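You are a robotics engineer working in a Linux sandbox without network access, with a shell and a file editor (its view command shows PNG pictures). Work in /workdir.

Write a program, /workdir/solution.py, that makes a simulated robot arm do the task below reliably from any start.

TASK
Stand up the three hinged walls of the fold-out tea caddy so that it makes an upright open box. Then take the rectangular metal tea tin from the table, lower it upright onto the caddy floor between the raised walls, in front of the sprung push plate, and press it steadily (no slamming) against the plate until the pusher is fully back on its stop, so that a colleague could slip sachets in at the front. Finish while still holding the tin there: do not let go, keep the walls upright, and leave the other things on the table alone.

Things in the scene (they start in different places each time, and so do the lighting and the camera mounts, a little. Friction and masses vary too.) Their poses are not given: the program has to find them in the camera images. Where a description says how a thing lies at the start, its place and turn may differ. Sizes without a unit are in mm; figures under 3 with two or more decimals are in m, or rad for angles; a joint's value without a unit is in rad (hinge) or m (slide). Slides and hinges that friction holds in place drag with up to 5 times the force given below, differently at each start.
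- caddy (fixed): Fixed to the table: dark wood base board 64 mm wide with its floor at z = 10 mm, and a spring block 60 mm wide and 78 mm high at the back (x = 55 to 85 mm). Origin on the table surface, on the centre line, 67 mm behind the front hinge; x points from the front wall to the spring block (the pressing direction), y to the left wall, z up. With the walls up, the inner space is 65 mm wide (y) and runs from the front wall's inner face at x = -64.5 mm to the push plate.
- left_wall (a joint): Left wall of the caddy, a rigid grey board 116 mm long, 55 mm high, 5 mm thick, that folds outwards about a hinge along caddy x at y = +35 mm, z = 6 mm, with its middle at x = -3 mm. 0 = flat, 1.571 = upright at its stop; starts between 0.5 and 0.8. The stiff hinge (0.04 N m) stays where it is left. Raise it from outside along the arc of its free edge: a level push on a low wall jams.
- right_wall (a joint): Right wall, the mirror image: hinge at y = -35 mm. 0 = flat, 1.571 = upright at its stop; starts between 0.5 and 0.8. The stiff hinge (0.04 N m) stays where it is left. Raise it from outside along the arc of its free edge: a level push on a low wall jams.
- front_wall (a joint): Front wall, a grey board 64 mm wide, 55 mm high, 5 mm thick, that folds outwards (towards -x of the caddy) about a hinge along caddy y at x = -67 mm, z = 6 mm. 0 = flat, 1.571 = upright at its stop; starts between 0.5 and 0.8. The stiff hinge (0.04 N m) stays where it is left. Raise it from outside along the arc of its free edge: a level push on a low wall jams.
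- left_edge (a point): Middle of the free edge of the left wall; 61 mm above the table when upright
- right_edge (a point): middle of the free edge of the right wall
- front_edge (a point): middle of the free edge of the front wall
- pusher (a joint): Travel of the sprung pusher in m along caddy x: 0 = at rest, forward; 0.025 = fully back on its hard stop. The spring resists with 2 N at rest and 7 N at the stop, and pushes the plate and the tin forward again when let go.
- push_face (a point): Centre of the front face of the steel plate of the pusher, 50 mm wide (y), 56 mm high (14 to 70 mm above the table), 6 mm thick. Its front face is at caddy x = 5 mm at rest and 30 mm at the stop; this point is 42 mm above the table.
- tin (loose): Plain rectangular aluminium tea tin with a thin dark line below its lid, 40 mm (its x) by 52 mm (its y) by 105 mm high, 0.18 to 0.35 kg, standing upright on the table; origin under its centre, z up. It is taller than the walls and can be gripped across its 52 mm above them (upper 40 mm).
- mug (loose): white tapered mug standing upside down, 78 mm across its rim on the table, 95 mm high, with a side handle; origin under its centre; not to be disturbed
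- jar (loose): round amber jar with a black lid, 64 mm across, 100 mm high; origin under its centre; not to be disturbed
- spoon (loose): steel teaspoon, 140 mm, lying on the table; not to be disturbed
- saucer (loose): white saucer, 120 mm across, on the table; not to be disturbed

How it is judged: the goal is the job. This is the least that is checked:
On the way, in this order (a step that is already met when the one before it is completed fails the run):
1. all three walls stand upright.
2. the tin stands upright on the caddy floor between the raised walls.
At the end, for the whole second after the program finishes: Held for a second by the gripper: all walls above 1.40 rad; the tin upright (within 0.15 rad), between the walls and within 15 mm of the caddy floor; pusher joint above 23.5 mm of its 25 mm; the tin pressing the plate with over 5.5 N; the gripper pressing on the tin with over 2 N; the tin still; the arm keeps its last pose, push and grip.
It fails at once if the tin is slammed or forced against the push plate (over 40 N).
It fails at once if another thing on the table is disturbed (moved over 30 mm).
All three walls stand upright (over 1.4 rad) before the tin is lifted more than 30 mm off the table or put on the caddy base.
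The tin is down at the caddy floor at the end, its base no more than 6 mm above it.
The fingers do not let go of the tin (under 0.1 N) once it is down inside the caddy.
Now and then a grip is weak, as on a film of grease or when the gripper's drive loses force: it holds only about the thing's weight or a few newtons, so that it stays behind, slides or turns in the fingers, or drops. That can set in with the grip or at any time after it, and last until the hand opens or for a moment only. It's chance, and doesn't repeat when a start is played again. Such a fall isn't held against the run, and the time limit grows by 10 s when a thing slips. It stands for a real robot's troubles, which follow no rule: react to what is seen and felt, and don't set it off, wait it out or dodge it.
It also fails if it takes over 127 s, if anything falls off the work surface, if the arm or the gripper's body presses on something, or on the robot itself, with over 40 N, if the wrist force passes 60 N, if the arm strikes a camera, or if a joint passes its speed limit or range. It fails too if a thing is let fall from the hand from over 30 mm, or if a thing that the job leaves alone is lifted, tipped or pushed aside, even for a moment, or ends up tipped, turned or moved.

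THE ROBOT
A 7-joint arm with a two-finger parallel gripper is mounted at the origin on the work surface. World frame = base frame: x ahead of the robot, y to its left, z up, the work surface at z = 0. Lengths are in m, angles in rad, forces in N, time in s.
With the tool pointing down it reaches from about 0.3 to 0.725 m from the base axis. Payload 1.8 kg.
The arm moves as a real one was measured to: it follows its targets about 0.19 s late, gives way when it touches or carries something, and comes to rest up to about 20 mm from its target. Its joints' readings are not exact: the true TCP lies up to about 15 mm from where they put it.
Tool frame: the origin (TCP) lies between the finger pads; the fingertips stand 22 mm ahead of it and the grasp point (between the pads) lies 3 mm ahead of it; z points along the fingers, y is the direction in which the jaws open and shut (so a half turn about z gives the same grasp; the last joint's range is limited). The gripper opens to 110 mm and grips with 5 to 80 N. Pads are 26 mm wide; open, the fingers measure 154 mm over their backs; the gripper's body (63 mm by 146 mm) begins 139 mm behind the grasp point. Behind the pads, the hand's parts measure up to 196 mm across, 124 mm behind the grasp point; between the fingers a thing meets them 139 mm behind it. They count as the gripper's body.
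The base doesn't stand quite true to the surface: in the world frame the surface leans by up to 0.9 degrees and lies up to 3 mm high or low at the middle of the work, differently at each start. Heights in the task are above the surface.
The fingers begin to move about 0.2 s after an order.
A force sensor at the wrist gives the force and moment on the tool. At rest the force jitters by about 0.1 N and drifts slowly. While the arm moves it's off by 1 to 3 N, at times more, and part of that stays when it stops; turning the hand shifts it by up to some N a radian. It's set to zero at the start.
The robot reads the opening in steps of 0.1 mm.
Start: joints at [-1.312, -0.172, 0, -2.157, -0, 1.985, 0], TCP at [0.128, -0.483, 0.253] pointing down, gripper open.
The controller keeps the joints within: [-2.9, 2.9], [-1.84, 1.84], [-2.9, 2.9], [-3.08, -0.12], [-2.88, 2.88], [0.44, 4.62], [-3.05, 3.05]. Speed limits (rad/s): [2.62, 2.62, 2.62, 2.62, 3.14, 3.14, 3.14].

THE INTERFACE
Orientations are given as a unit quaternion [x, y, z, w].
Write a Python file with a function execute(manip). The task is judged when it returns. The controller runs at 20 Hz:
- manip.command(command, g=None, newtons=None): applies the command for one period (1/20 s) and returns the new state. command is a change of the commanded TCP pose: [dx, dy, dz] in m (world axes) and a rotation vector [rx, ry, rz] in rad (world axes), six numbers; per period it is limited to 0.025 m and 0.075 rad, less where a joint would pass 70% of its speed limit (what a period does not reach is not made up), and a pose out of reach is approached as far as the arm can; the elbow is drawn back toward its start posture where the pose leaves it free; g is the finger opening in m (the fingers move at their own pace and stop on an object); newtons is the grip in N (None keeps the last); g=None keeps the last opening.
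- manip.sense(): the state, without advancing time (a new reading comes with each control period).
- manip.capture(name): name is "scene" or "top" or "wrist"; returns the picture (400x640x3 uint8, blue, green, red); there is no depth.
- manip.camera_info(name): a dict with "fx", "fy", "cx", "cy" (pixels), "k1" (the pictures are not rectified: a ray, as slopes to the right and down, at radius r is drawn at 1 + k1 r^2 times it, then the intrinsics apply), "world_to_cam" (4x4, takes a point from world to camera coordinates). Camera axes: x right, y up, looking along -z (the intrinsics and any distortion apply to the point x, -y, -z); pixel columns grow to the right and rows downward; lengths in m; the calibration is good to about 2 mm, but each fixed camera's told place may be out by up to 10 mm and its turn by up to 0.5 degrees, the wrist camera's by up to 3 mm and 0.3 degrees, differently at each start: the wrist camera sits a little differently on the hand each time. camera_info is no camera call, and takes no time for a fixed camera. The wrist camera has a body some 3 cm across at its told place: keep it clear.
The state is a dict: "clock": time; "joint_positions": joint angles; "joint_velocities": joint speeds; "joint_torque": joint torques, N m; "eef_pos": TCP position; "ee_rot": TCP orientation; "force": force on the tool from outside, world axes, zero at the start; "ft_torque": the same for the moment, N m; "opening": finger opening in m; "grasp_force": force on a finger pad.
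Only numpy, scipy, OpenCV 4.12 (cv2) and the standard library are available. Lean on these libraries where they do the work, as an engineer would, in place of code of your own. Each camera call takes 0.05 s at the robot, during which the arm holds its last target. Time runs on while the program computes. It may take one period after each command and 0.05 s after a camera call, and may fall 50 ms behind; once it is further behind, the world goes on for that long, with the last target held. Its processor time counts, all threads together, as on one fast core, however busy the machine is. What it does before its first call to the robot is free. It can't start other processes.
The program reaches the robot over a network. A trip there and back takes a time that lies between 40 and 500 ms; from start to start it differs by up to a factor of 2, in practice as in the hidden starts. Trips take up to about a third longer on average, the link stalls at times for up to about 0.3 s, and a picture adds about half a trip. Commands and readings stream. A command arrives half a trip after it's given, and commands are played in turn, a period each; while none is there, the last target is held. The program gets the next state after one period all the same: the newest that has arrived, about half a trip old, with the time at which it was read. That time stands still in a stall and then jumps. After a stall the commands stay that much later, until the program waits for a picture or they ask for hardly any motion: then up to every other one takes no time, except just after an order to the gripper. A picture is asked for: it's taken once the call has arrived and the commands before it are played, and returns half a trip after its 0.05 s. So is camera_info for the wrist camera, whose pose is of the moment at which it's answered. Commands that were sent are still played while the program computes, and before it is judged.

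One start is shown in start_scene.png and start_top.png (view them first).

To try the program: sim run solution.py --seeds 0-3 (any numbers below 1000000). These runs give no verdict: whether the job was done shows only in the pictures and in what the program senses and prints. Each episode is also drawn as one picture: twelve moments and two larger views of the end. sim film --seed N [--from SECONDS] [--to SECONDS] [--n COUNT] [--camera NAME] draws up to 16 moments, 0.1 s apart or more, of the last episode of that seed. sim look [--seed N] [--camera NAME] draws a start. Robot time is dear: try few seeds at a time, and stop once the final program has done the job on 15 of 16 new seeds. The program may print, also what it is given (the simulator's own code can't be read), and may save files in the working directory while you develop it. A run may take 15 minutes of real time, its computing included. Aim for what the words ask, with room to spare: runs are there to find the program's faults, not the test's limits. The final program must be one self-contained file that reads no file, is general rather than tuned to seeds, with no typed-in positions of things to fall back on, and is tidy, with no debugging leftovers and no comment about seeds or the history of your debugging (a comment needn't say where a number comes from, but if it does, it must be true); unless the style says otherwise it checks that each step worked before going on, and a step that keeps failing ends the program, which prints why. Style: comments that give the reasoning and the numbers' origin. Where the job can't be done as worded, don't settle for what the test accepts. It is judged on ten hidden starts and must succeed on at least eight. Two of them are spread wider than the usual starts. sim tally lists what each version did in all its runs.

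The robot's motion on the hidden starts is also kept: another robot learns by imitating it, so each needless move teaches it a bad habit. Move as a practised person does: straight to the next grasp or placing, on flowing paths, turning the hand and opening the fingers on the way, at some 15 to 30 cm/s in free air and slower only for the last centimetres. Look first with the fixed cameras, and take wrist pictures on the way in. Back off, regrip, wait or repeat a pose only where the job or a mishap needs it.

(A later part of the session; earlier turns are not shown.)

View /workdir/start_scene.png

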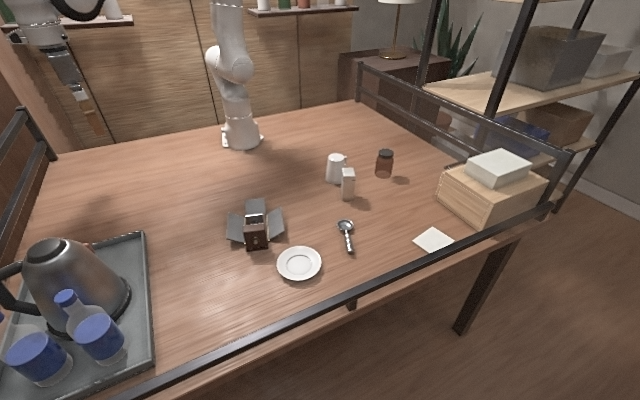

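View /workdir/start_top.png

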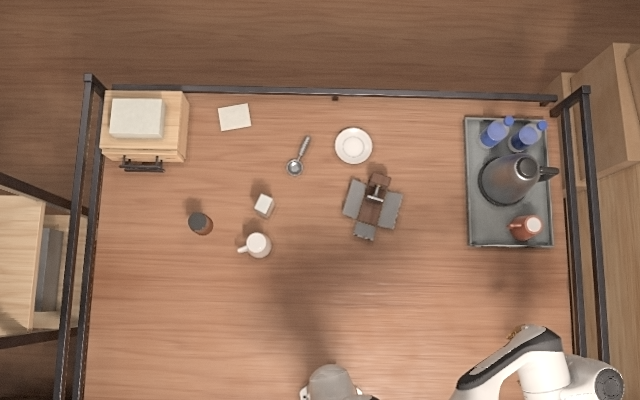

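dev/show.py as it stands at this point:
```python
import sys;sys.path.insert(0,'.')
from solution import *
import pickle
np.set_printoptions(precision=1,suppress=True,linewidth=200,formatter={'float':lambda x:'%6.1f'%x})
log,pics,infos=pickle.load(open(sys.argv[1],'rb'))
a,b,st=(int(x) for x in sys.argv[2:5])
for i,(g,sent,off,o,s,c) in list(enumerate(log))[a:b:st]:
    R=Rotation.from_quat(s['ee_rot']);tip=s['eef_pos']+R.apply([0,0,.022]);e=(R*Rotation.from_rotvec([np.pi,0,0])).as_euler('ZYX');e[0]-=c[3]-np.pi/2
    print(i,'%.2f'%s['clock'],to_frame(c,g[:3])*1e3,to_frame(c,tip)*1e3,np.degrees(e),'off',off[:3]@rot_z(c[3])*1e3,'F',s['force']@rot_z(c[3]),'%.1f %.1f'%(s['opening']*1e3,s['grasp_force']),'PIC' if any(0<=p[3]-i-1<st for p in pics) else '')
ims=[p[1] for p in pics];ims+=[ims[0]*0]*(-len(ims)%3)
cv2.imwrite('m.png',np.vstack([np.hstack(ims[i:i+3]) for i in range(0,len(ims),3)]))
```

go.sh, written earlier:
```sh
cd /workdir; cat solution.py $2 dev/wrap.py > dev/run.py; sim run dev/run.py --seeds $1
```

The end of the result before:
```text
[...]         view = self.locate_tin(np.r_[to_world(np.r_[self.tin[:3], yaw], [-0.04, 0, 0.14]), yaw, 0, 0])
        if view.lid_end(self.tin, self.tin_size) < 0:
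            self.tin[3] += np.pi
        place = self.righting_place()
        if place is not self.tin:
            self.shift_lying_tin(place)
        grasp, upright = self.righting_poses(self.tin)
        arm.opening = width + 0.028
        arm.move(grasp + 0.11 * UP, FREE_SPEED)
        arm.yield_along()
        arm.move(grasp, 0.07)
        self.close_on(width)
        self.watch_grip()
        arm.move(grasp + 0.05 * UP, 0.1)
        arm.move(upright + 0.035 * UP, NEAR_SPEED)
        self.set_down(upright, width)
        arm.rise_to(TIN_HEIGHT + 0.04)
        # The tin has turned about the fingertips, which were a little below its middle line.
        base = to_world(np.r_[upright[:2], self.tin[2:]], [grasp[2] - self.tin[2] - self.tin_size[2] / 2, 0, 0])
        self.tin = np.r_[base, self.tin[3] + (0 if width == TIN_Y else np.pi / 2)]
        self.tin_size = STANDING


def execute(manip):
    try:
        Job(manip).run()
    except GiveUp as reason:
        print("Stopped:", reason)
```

```bash
cd /workdir; sim run solution.py --seeds 1000-1007
```

```text
seed 1000: ran (32.02 s, 0.06 s of it while the program computed)
  peaks (forces smoothed over 0.04 s; joint_speed as a share of its limit): {'wrist_N': 14.83, 'joint_speed': 0.46}
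  printed:
    Done: holding the tin against the pusher's stop with 13.9 N.
seed 1001: ran (33.38 s, 0.05 s of it while the program computed)
  peaks (forces smoothed over 0.04 s; joint_speed as a share of its limit): {'wrist_N': 13.91, 'joint_speed': 0.51}
  printed:
    Done: holding the tin against the pusher's stop with 13.8 N.
seed 1002: ran (33.02 s, 0.05 s of it while the program computed)
  peaks (forces smoothed over 0.04 s; joint_speed as a share of its limit): {'wrist_N': 14.43, 'joint_speed': 0.48}
  printed:
    Done: holding the tin against the pusher's stop with 13.6 N.
seed 1003: ran (33.28 s, 0.05 s of it while the program computed)
  peaks (forces smoothed over 0.04 s; joint_speed as a share of its limit): {'wrist_N': 15.0, 'joint_speed': 0.49}
  printed:
    Done: holding the tin against the pusher's stop with 13.8 N.
seed 1004: ran (32.0 s, 0.05 s of it while the program computed)
  peaks (forces smoothed over 0.04 s; joint_speed as a share of its limit): {'wrist_N': 13.69, 'joint_speed': 0.47}
  printed:
    Done: holding the tin against the pusher's stop with 13.4 N.
seed 1005: ran (31.26 s, 0.05 s of it while the program computed)
  peaks (forces smoothed over 0.04 s; joint_speed as a share of its limit): {'wrist_N': 14.3, 'joint_speed': 0.5}
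  printed:
    Done: holding the tin against the pusher's stop with 13.9 N.
seed 1006: ran (33.68 s, 0.05 s of it while the program computed)
  peaks (forces smoothed over 0.04 s; joint_speed as a share of its limit): {'wrist_N': 16.03, 'joint_speed': 0.5}
  printed:
    Done: holding the tin against the pusher's stop with 14.8 N.
seed 1007: ran (31.51 s, 0.06 s of it while the program computed)
  peaks (forces smoothed over 0.04 s; joint_speed as a share of its limit): {'wrist_N': 14.54, 'joint_speed': 0.47}
  printed:
    Done: holding the tin against the pusher's stop with 14.6 N.
seed 1000 drawn, picture: /workdir/pics/film_31_1000.png
seed 1001 drawn, picture: /workdir/pics/film_31_1001.png
seed 1002 drawn, picture: /workdir/pics/film_31_1002.png
seed 1003 drawn, picture: /workdir/pics/film_31_1003.png
seed 1004 drawn, picture: /workdir/pics/film_31_1004.png
seed 1005 drawn, picture: /workdir/pics/film_31_1005.png
seed 1006 drawn, picture: /workdir/pics/film_31_1006.png
seed 1007 drawn, picture: /workdir/pics/film_31_1007.png
8 run
```

```bash
cd /workdir; cat > dev/ends.py <<'E'
import cv2,numpy as np,sys,glob,subprocess
T=[]
for s in range(int(sys.argv[1]),int(sys.argv[1])+8):
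    f=cv2.imread(sorted(glob.glob(f'pics/film_*_{s}.png'))[-1])
    a=cv2.resize(f[0:225,0:300][50:190,90:270],(450,350),interpolation=cv2.INTER_CUBIC);b=cv2.resize(f[450:675,900:1200][50:190,90:270],(450,350),interpolation=cv2.INTER_CUBIC)
    w=cv2.resize(f[820:1030,160:430],(450,350),interpolation=cv2.INTER_CUBIC)
    T.append(np.hstack([w,cv2.addWeighted(a,.5,b,.5,0)]))
cv2.imwrite('m.png',np.vstack([np.hstack(T[i:i+2]) for i in range(0,8,2)]))
E
python3 dev/ends.py 1000
```

View /workdir/m.png

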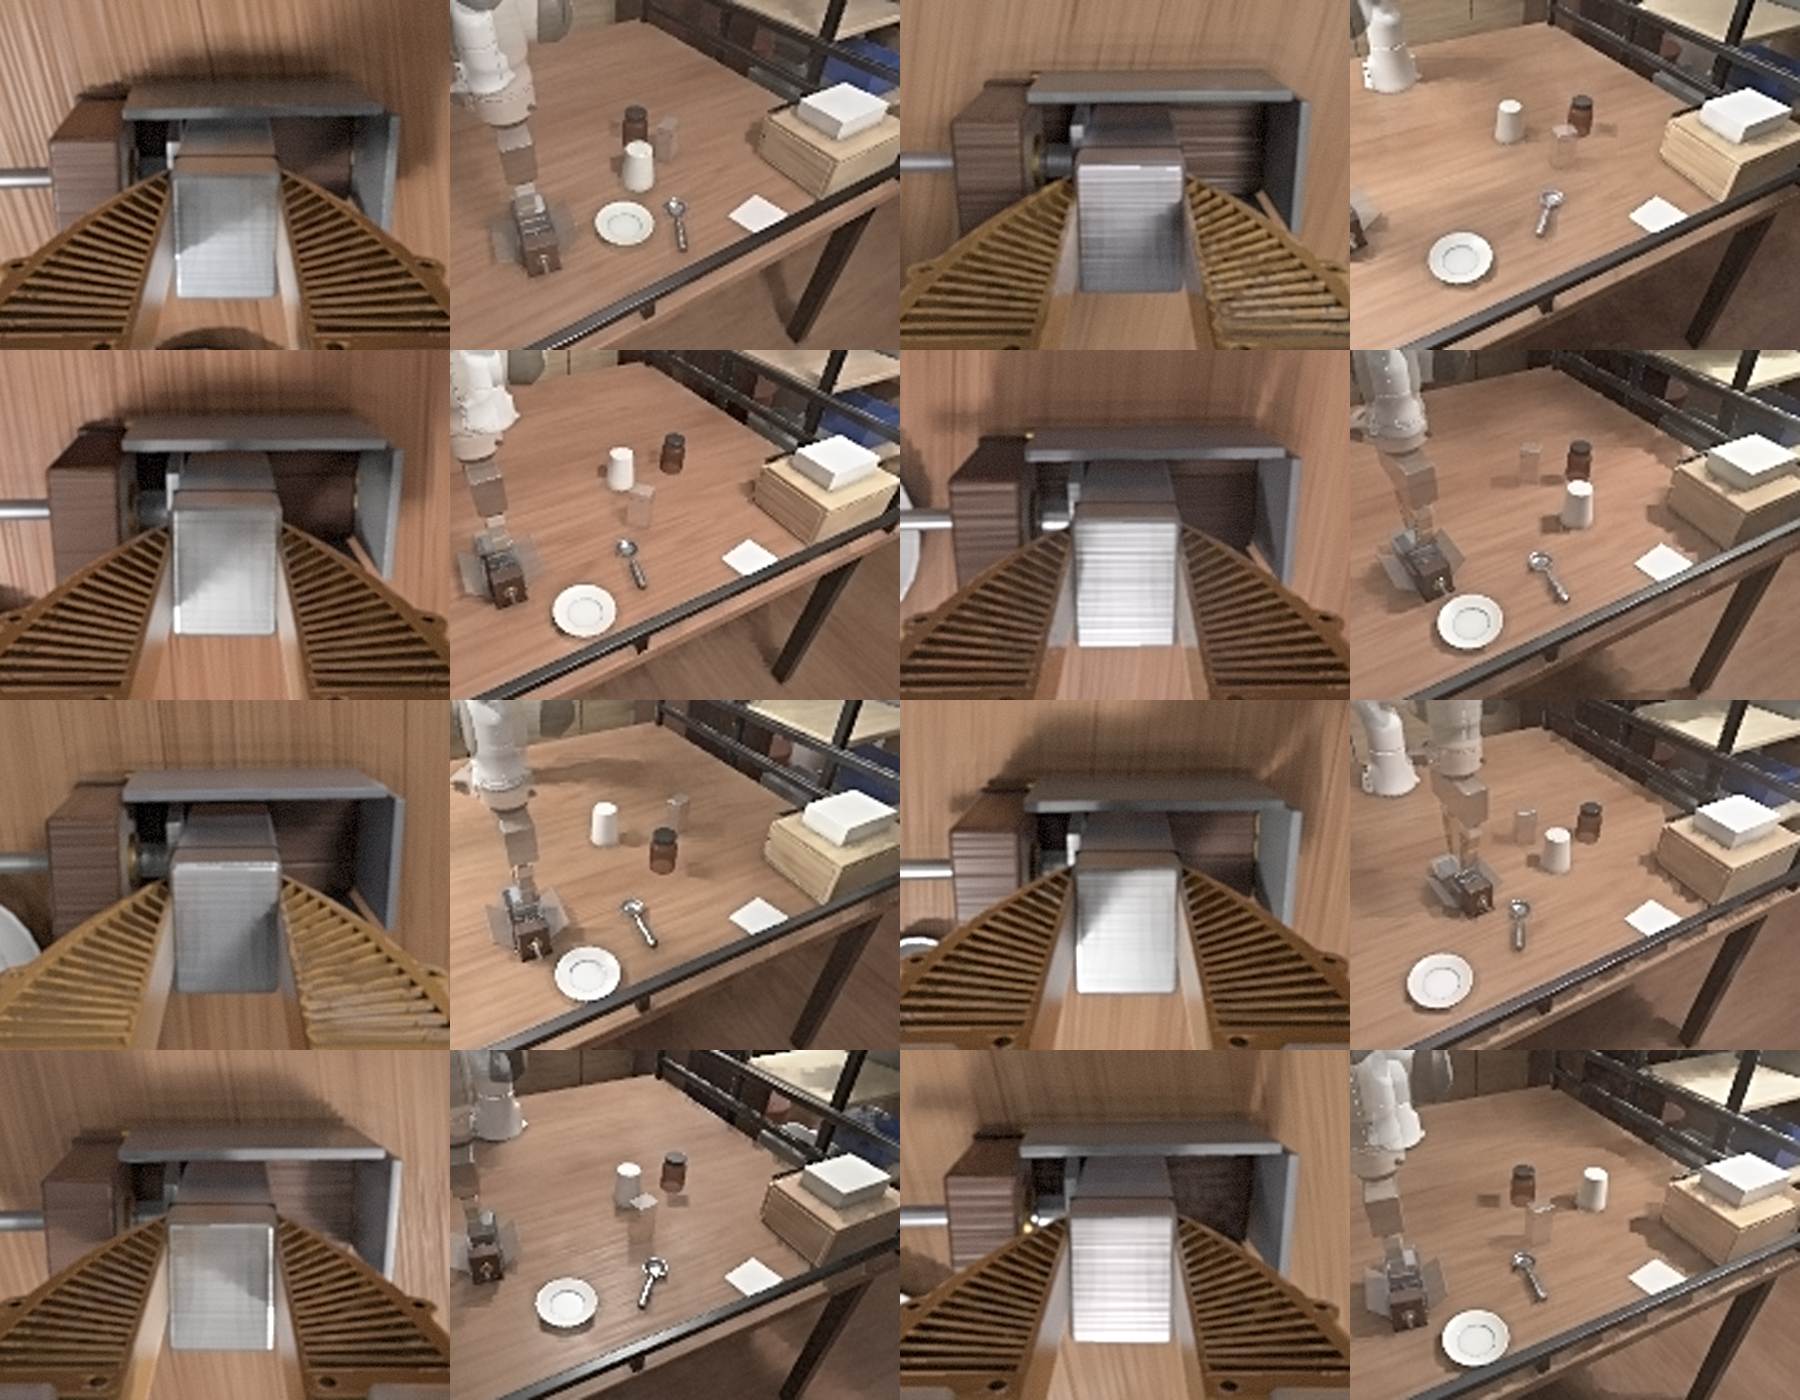

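```bash
cd /workdir; sim run solution.py --seeds 1008-1015 | grep -v drawn; python3 dev/ends.py 1008
```

View /workdir/m.png

```text
seed 1008: ran (80.63 s, 0.1 s of it while the program computed)
  peaks (forces smoothed over 0.04 s; joint_speed as a share of its limit): {'wrist_N': 14.71, 'joint_speed': 0.52}
  printed:
    Starting over with the tin: the tin has caught on the caddy's rim
    Starting over with the tin: the tin has caught on the caddy's rim
    Done: holding the tin against the pusher's stop with 13.7 N.
seed 1009: ran (32.28 s, 0.05 s of it while the program computed)
  peaks (forces smoothed over 0.04 s; joint_speed as a share of its limit): {'wrist_N': 13.84, 'joint_speed': 0.48}
  printed:
    Done: holding the tin against the pusher's stop with 13.0 N.
seed 1010: ran (32.01 s, 0.05 s of it while the program computed)
  peaks (forces smoothed over 0.04 s; joint_speed as a share of its limit): {'wrist_N': 13.91, 'joint_speed': 0.52}
  printed:
    Done: holding the tin against the pusher's stop with 13.2 N.
seed 1011: ran (32.23 s, 0.05 s of it while the program computed)
  peaks (forces smoothed over 0.04 s; joint_speed as a share of its limit): {'wrist_N': 14.29, 'joint_speed': 0.45}
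  printed:
    Done: holding the tin against the pusher's stop with 13.5 N.
seed 1012: ran (31.07 s, 0.05 s of it while the program computed)
  peaks (forces smoothed over 0.04 s; joint_speed as a share of its limit): {'wrist_N': 14.15, 'joint_speed': 0.5}
  printed:
    Done: holding the tin against the pusher's stop with 13.8 N.
seed 1013: ran (32.66 s, 0.06 s of it while the program computed)
  peaks (forces smoothed over 0.04 s; joint_speed as a share of its limit): {'wrist_N': 13.34, 'joint_speed': 0.51}
  printed:
    Done: holding the tin against the pusher's stop with 13.3 N.
seed 1014: ran (32.82 s, 0.06 s of it while the program computed)
  peaks (forces smoothed over 0.04 s; joint_speed as a share of its limit): {'wrist_N': 14.03, 'joint_speed': 0.52}
  printed:
    Done: holding the tin against the pusher's stop with 13.7 N.
seed 1015: ran (32.07 s, 0.05 s of it while the program computed)
  peaks (forces smoothed over 0.04 s; joint_speed as a share of its limit): {'wrist_N': 14.03, 'joint_speed': 0.46}
  printed:
    Done: holding the tin against the pusher's stop with 13.5 N.
8 run
```

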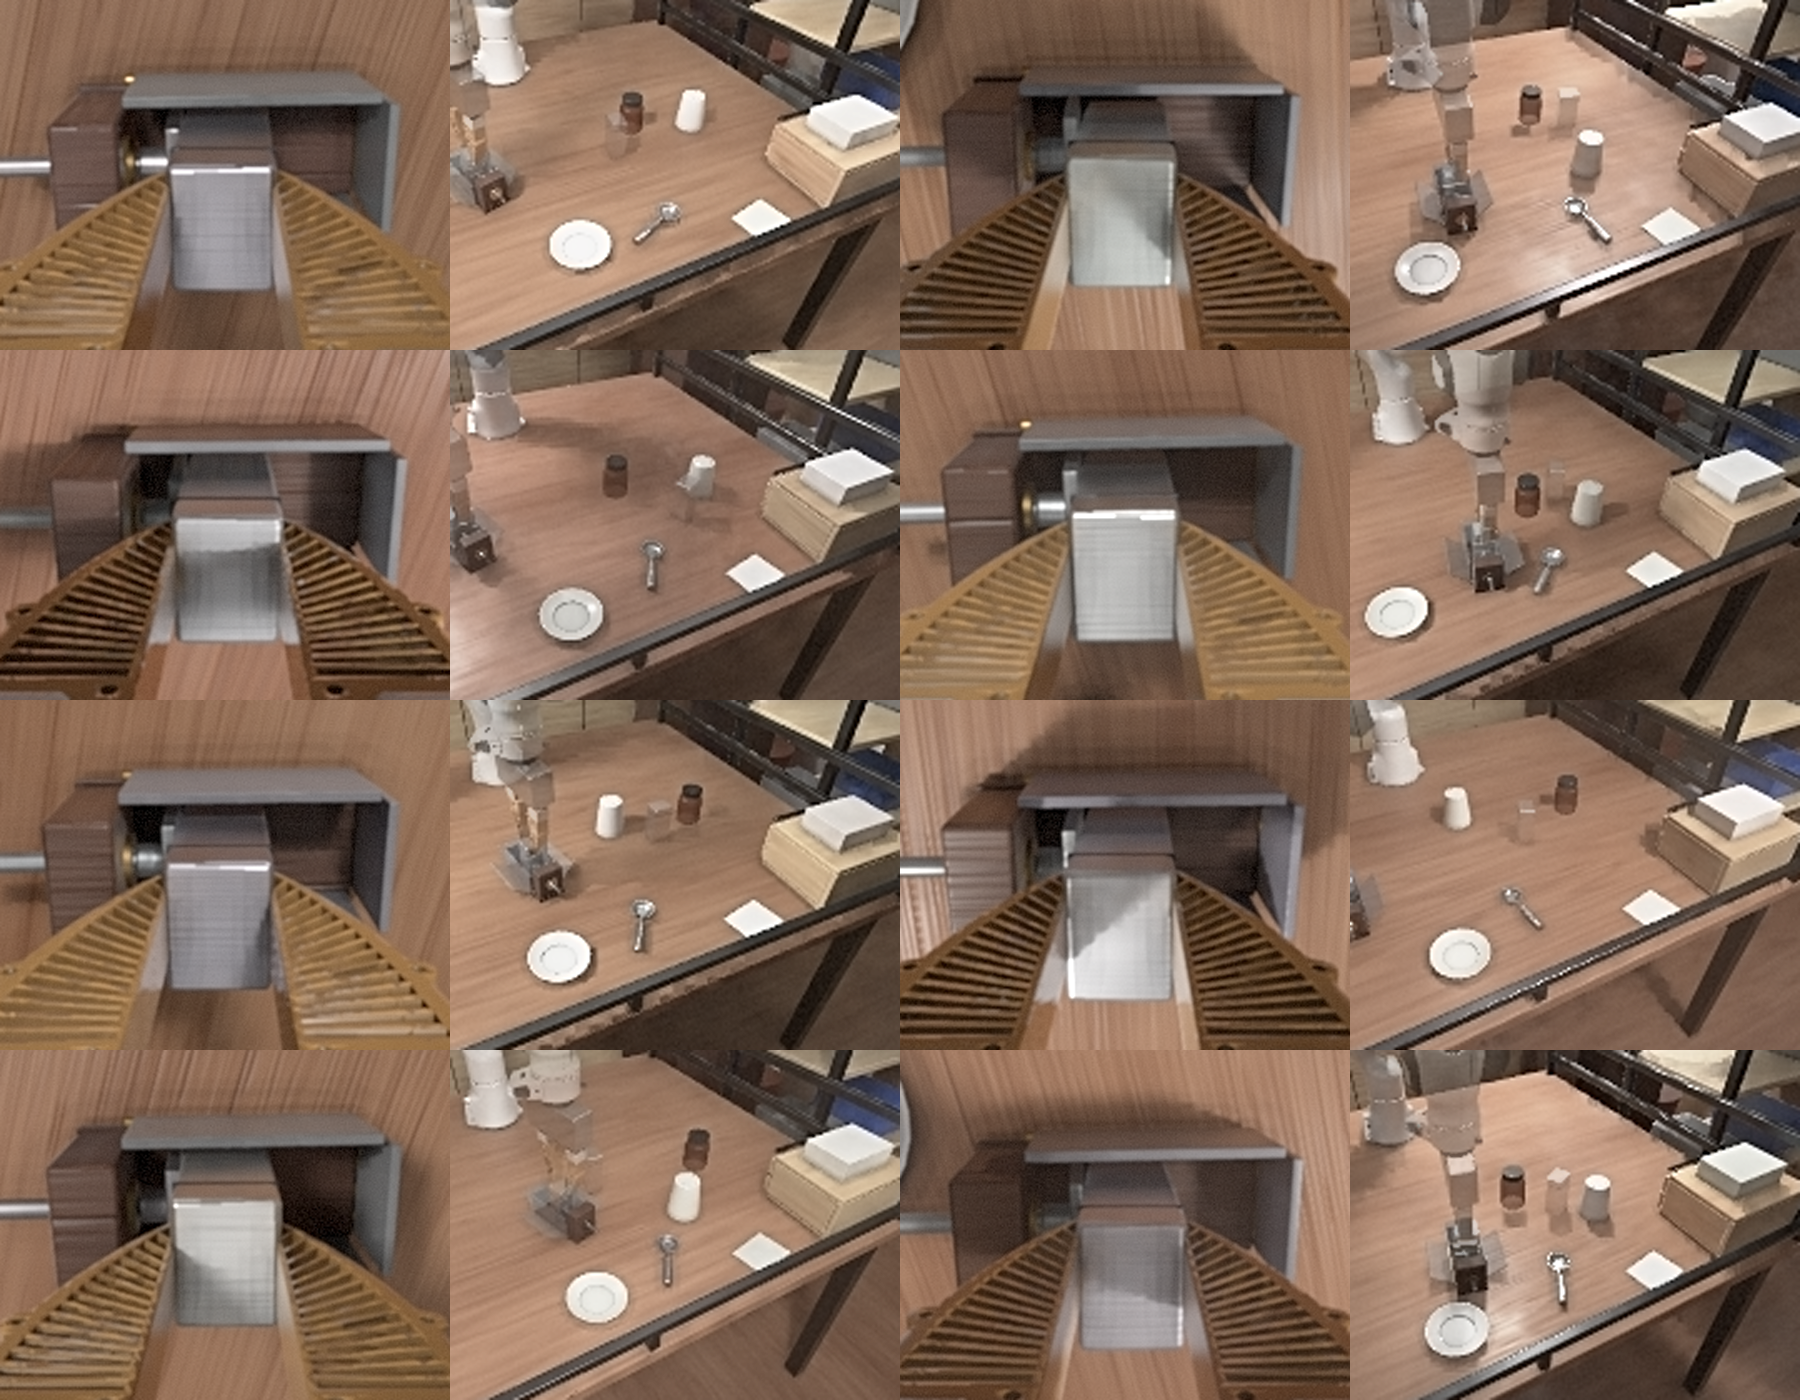

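```bash
cd /workdir; sim film --seed 1008 --from 23 --to 30.5 --n 16 --camera wrist; rm data/r_*; sh dev/go.sh 1008; python3 dev/show.py data/r_*.pkl 415 540 2 | cut -c1-84,115-; ls -t pics | head -3
```

View /workdir/m.png

```text
picture: /workdir/pics/part_2_1008.png
seed 1008: ran (31.7 s, 0.13 s of it while the program computed)
  peaks (forces smoothed over 0.04 s; joint_speed as a share of its limit): {'wrist_N': 14.54, 'joint_speed': 0.52}
  printed:
      match_tin (0.9455998539924622, array([0.535, 0.149, 0.   , 1.43 ]))
      wall_angles [1.55 1.55 1.59]
      match_tin (0.9621763229370117, array([0.5299, 0.1489, 0.0075, 1.43  ]))
      measure_hold [-0.0039  0.0013 -0.0755]
      lower [-0.0266  0.0003  0.0084]
    Done: holding the tin against the pusher's stop with 14.3 N.
      press (array([0.0062, 0.0035, 0.0093]), array([ 0.0151, -0.0294]), array([-14.2508,   0.1652,   5.9768]))
    /workdir/data/r_527_-193.pkl
seed 1008 drawn, picture: /workdir/pics/film_40_1008.png
1 run
415 23.82 [ -29.8   -1.0  185.0] [ -30.8   -0.2  191.0] [   1.8   -0.4   -0.7] off [6    0.3   -2.5] 37.8 45.0 
417 23.92 [ -29.6   -1.7  173.2] [ -30.9   -0.3  191.0] [   1.8   -0.4   -0.7] off [2    0.0   -2.5] 37.8 45.0 
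419 23.99 [ -29.4   -2.4  161.4] [ -31.0   -0.3  191.0] [   1.8   -0.4   -0.7] off [5    0.3   -2.7] 37.8 45.0 
421 24.12 [ -29.3   -2.8  152.5] [ -30.9   -0.3  191.0] [   1.8   -0.4   -0.7] off [5    0.4   -2.6] 37.8 45.0 
423 24.13 [ -29.3   -2.8  146.4] [ -30.9   -0.3  191.0] [   1.8   -0.4   -0.7] off [4    0.4   -2.5] 37.8 45.0 
425 24.31 [ -29.3   -2.8  140.3] [ -30.9   -0.3  190.8] [   1.8   -0.4   -0.7] off [1    0.5   -2.3] 37.8 45.0 
427 24.41 [ -29.3   -2.8  134.2] [ -31.4   -0.4  189.6] [   1.7   -0.3   -0.8] off [8    0.4   -1.5] 37.8 45.0 
429 24.52 [ -29.3   -2.8  128.0] [ -32.2   -1.3  185.6] [   1.4   -0.2   -1.0] off [5    0.6   -1.6] 37.8 45.0 
431 24.62 [ -29.3   -2.8  121.9] [ -31.8   -3.6  178.3] [   1.0   -0.3   -1.1] off [7   -1.2   -1.5] 37.8 45.0 
433 24.70 [ -29.3   -2.8  115.8] [ -31.7   -5.0  169.7] [   0.7   -0.3   -1.1] off [7    0.1   -1.7] 37.8 45.0 
435 24.82 [ -29.3   -2.8  109.7] [ -31.9   -5.9  157.3] [   0.4   -0.1   -1.2] off [3    0.5   -3.7] 37.8 45.0 
437 24.92 [ -29.3   -2.8  103.6] [ -31.9   -6.1  148.5] [   0.3   -0.0   -1.3] off [3   -0.0   -3.1] 37.8 45.0 
439 25.01 [ -29.1   -2.8   98.8] [ -31.6   -6.1  142.3] [   0.2   -0.0   -1.3] off [1   -0.0   -1.8] 37.8 45.0 
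441 25.12 [ -28.8   -2.8   95.2] [ -31.1   -5.9  136.4] [   0.2   -0.0   -1.2] off [2   -0.6   -2.2] 37.8 45.0 
443 25.19 [ -28.5   -2.8   91.7] [ -30.8   -5.7  132.9] [   0.2   -0.1   -1.1] off [8    1.2   -2.5] 37.8 45.0 
445 25.30 [ -28.2   -2.8   88.2] [ -30.2   -4.9  128.4] [   0.1   -0.1   -1.0] off [5   -0.4   -1.7] 37.8 45.0 
447 25.41 [ -27.9   -2.8   84.6] [ -30.0   -4.7  122.1] [   0.1   -0.1   -0.8] off [1    0.2   -2.5] 37.8 45.0 
449 25.49 [ -27.6   -2.8   81.1] [ -30.0   -4.5  116.6] [   0.0   -0.1   -0.7] off [9    0.2   -2.2] 37.8 45.0 
451 25.59 [ -27.3   -2.8   77.5] [ -30.1   -4.1  110.1] [  -0.1   -0.1   -0.7] off [1    0.7   -3.2] 37.8 45.0 
453 25.71 [ -27.3   -2.8   77.5] [ -30.0   -3.7  103.6] [  -0.2   -0.0   -0.6] off [0    0.3   -2.2] 37.8 45.0 
455 25.73 [ -27.3   -2.8   77.5] [ -30.0   -3.7  102.8] [  -0.2   -0.0   -0.6] off [3    0.8   -1.9] 37.8 45.0 
457 25.89 [ -27.3   -2.8   77.5] [ -29.4   -3.4   96.4] [  -0.2   -0.0   -0.5] off [2    0.2   -3.0] 37.8 45.0 
459 25.95 [ -27.3   -2.8   77.5] [ -29.2   -3.4   94.5] [  -0.2   -0.0   -0.4] off [0    0.4   -2.1] 37.8 45.0 
461 26.05 [ -27.3   -2.8   77.5] [ -28.8   -3.3   91.5] [  -0.3   -0.1   -0.4] off [6   -0.0   -2.5] 37.8 45.0 
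463 26.18 [ -27.3   -2.8   77.5] [ -28.5   -3.2   88.3] [  -0.3   -0.0   -0.4] off [3    0.1   -2.7] 37.8 45.0 
465 26.28 [ -27.3   -2.8   77.5] [ -28.1   -3.2   86.0] [  -0.3   -0.1   -0.3] off [5    0.5   -2.1] 37.8 45.0 
467 26.41 [ -27.3   -2.8   77.5] [ -27.6   -3.4   83.9] [  -0.3   -0.1   -0.2] off [1    0.6    0.3] 37.8 45.0 
469 26.52 [ -23.3   -2.8   77.9] [ -27.4   -3.6   84.0] [  -0.3   -0.1   -0.2] off [1    0.4   -0.1] 37.8 45.0 
471 26.60 [ -19.4   -2.8   78.2] [ -27.3   -3.6   84.0] [  -0.4   -0.1   -0.1] off [1    0.3   -0.6] 37.8 45.0 
473 26.71 [ -15.5   -2.8   78.6] [ -27.2   -3.7   84.0] [  -0.4   -0.1   -0.1] off [3    0.1   -0.8] 37.8 45.0 
475 26.79 [ -11.5   -2.8   78.9] [ -27.1   -3.7   84.0] [  -0.4   -0.1   -0.1] off [2    0.1   -0.8] 37.8 45.0 
477 26.91 [  -7.6   -2.8   79.3] [ -27.0   -3.7   84.0] [  -0.4   -0.1   -0.1] off [2    0.1   -0.8] 37.8 45.0 
479 27.01 [  -3.7   -2.8   79.6] [ -27.0   -3.7   84.0] [  -0.4   -0.1   -0.1] off [2   -0.1   -0.7] 37.8 45.0 
481 27.07 [   0.3   -2.8   80.0] [ -26.9   -3.6   84.0] [  -0.4   -0.1   -0.1] off [1    0.0   -0.7] 37.8 45.0 
483 27.22 [   4.2   -2.8   80.3] [ -25.9   -3.0   84.0] [  -0.2   -0.1    0.0] off [2   -0.3   -1.1] 37.8 45.0 
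485 27.31 [   8.2   -2.8   80.7] [ -24.5   -2.0   84.0] [  -0.1   -0.1    0.1] off [0   -0.1   -1.2] 37.8 45.0 
487 27.40 [  12.1   -2.8   81.0] [ -22.7   -0.7   84.0] [   0.1   -0.1    0.1] off [4    0.5   -1.1] 37.8 45.0 
489 27.52 [  16.0   -2.8   81.4] [ -19.4    0.4   84.1] [   0.3   -0.1    0.2] off [9   -0.3   -0.1] 37.8 45.0 
491 27.58 [  20.0   -2.8   81.7] [ -17.8    0.3   84.1] [   0.3   -0.2    0.2] off [4    0.3   -0.0] 37.8 45.0 
493 27.68 [  23.9   -2.8   82.0] [ -15.8    0.1   84.1] [   0.3   -0.2    0.2] off [1    0.7    0.7] 37.8 45.0 
495 27.82 [  27.8   -2.8   82.4] [ -12.4   -0.2   84.2] [   0.3   -0.2    0.3] off [9    0.3    0.8] 37.8 45.0 
497 27.92 [  31.8   -2.8   82.7] [  -9.8   -0.3   84.3] [   0.2   -0.2    0.3] off [5    0.9    0.4] 37.8 45.0 
499 28.00 [  34.5   -2.8   82.9] [  -7.6   -0.3   84.3] [   0.2   -0.1    0.2] off [5    0.4    0.6] 37.8 45.0 
501 28.09 [  36.0   -2.8   82.9] [  -5.1   -0.5   84.4] [   0.1   -0.1    0.1] off [5    1.1    0.4] 37.8 45.0 
503 28.19 [  37.5   -2.8   82.9] [  -2.6   -0.6   84.4] [   0.0    0.1   -0.0] off [7    0.2    0.7] 37.8 45.0 
505 28.32 [  39.0   -2.8   82.9] [   0.6   -0.9   84.5] [  -0.0    0.2   -0.2] off [7    0.9    1.0] 37.8 45.0 
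507 28.42 [  40.5   -2.8   82.9] [   3.1   -1.0   84.5] [  -0.1    0.3   -0.3] off [1    0.5    1.0] 37.8 45.0 
509 28.45 [  42.0   -2.8   82.9] [   3.9   -1.1   84.5] [  -0.1    0.4   -0.4] off [5    0.0    1.3] 37.8 45.0 
511 28.60 [  43.5   -2.8   82.9] [   6.3   -1.2   84.6] [  -0.1    0.6   -0.7] off [4   -0.4    1.1] 37.9 45.0 
513 28.62 [  45.0   -2.8   82.9] [   6.4   -1.2   84.6] [  -0.2    0.7   -0.7] off [0   -0.1    2.0] 37.9 45.0 
515 28.62 [  46.5   -2.8   82.9] [   6.4   -1.2   84.6] [  -0.2    0.7   -0.7] off [0   -0.1    2.0] 37.9 45.0 
517 28.86 [  47.2   -2.8   82.9] [   6.6   -1.5   84.5] [  -0.2    1.0   -1.2] off [3    0.2    2.3] 37.9 45.0 
519 29.00 [  47.2   -2.8   82.9] [   6.7   -1.5   84.5] [  -0.2    1.1   -1.4] off [9    0.5    2.0] 37.9 45.0 
521 29.12 [  47.2   -2.8   82.9] [   6.8   -1.5   84.6] [  -0.2    1.0   -1.4] off [3    0.5    2.4] 37.9 45.0 
523 29.19 [  47.2   -2.8   82.9] [   6.8   -1.5   84.6] [  -0.2    1.0   -1.5] off [6    0.6    2.7] 37.9 45.0 
525 29.22 [  47.2   -2.8   82.9] [   6.9   -1.5   84.6] [  -0.2    1.0   -1.5] off [7    0.4    2.8] 37.9 45.0 
527 29.22 [  47.2   -2.8   82.9] [   6.9   -1.5   84.6] [  -0.2    1.0   -1.5] off [7    0.4    2.8] 37.9 45.0 
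529 29.52 [  47.2   -2.8   82.9] [   7.1   -1.5   84.7] [  -0.2    0.9   -1.6] off [7    0.7    3.4] 37.9 45.0 
531 29.62 [  47.2   -2.8   82.9] [   7.1   -1.5   84.7] [  -0.2    0.9   -1.7] off [7    0.6    3.6] 37.9 45.0 
533 29.68 [  47.2   -2.8   82.9] [   7.1   -1.5   84.7] [  -0.2    0.9   -1.7] off [7    0.6    3.5] 37.9 45.0 
535 29.77 [  47.2   -2.8   82.9] [   7.1   -1.5   84.7] [  -0.2    0.9   -1.7] off [7    0.5    3.5] 37.9 45.0 
537 29.89 [  47.2   -2.8   82.9] [   7.1   -1.5   84.7] [  -0.2    0.9   -1.7] off [9    0.5    3.5] 37.9 45.0 
film_40_1008.png
part_2_1008.png
film_39_1015.png
```

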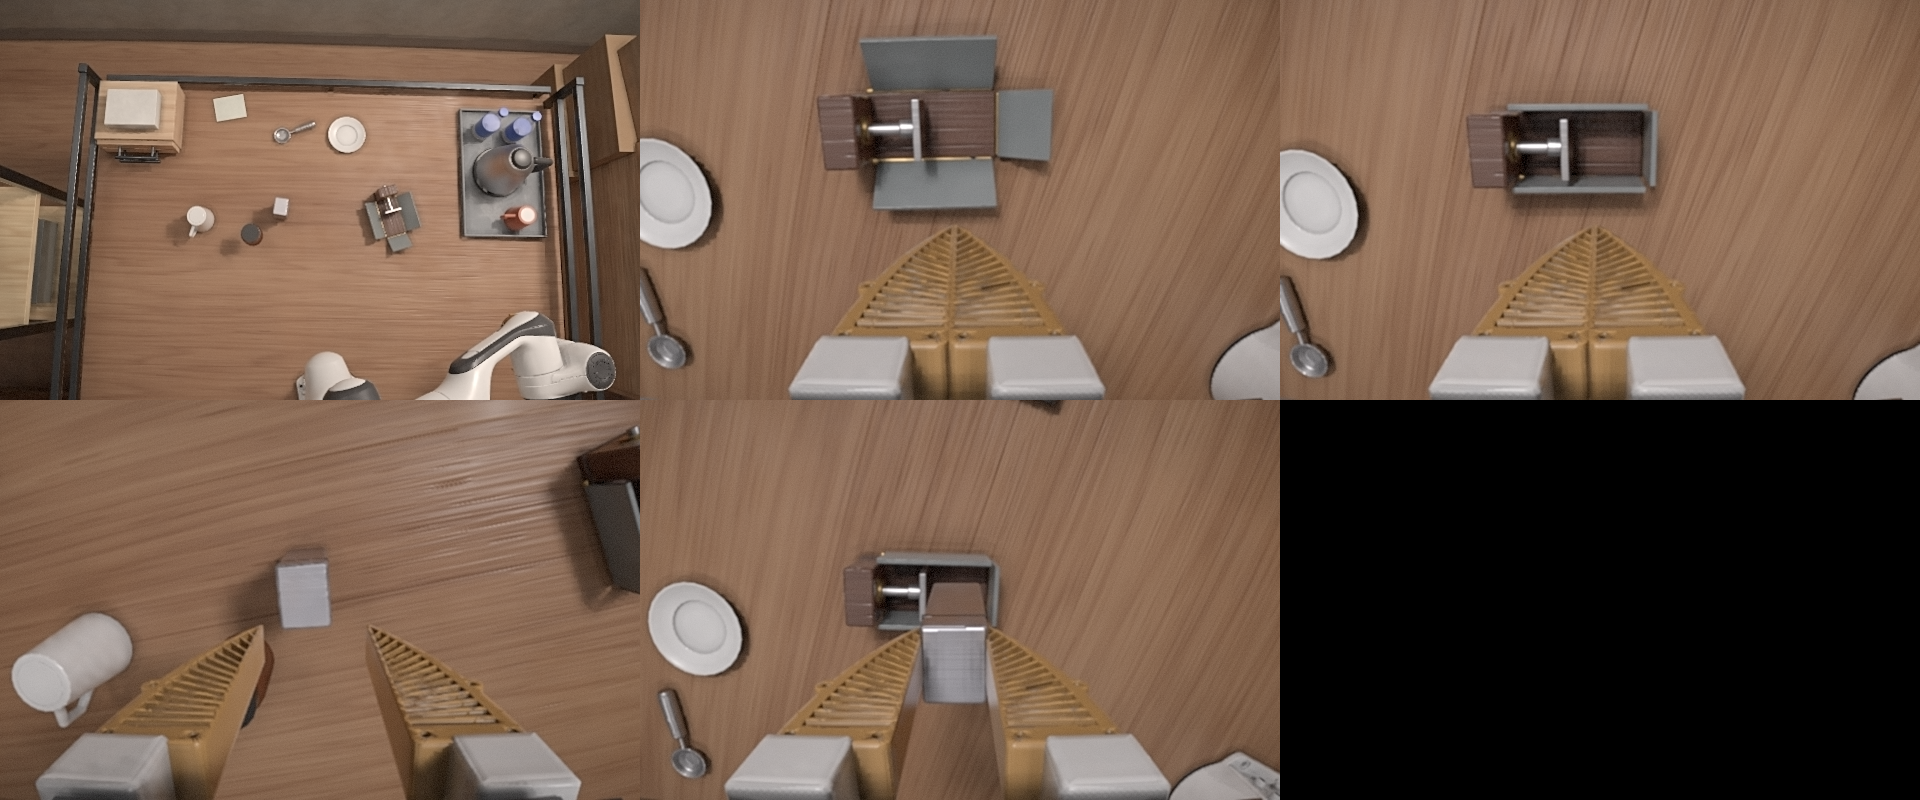

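View /workdir/pics/part_2_1008.png

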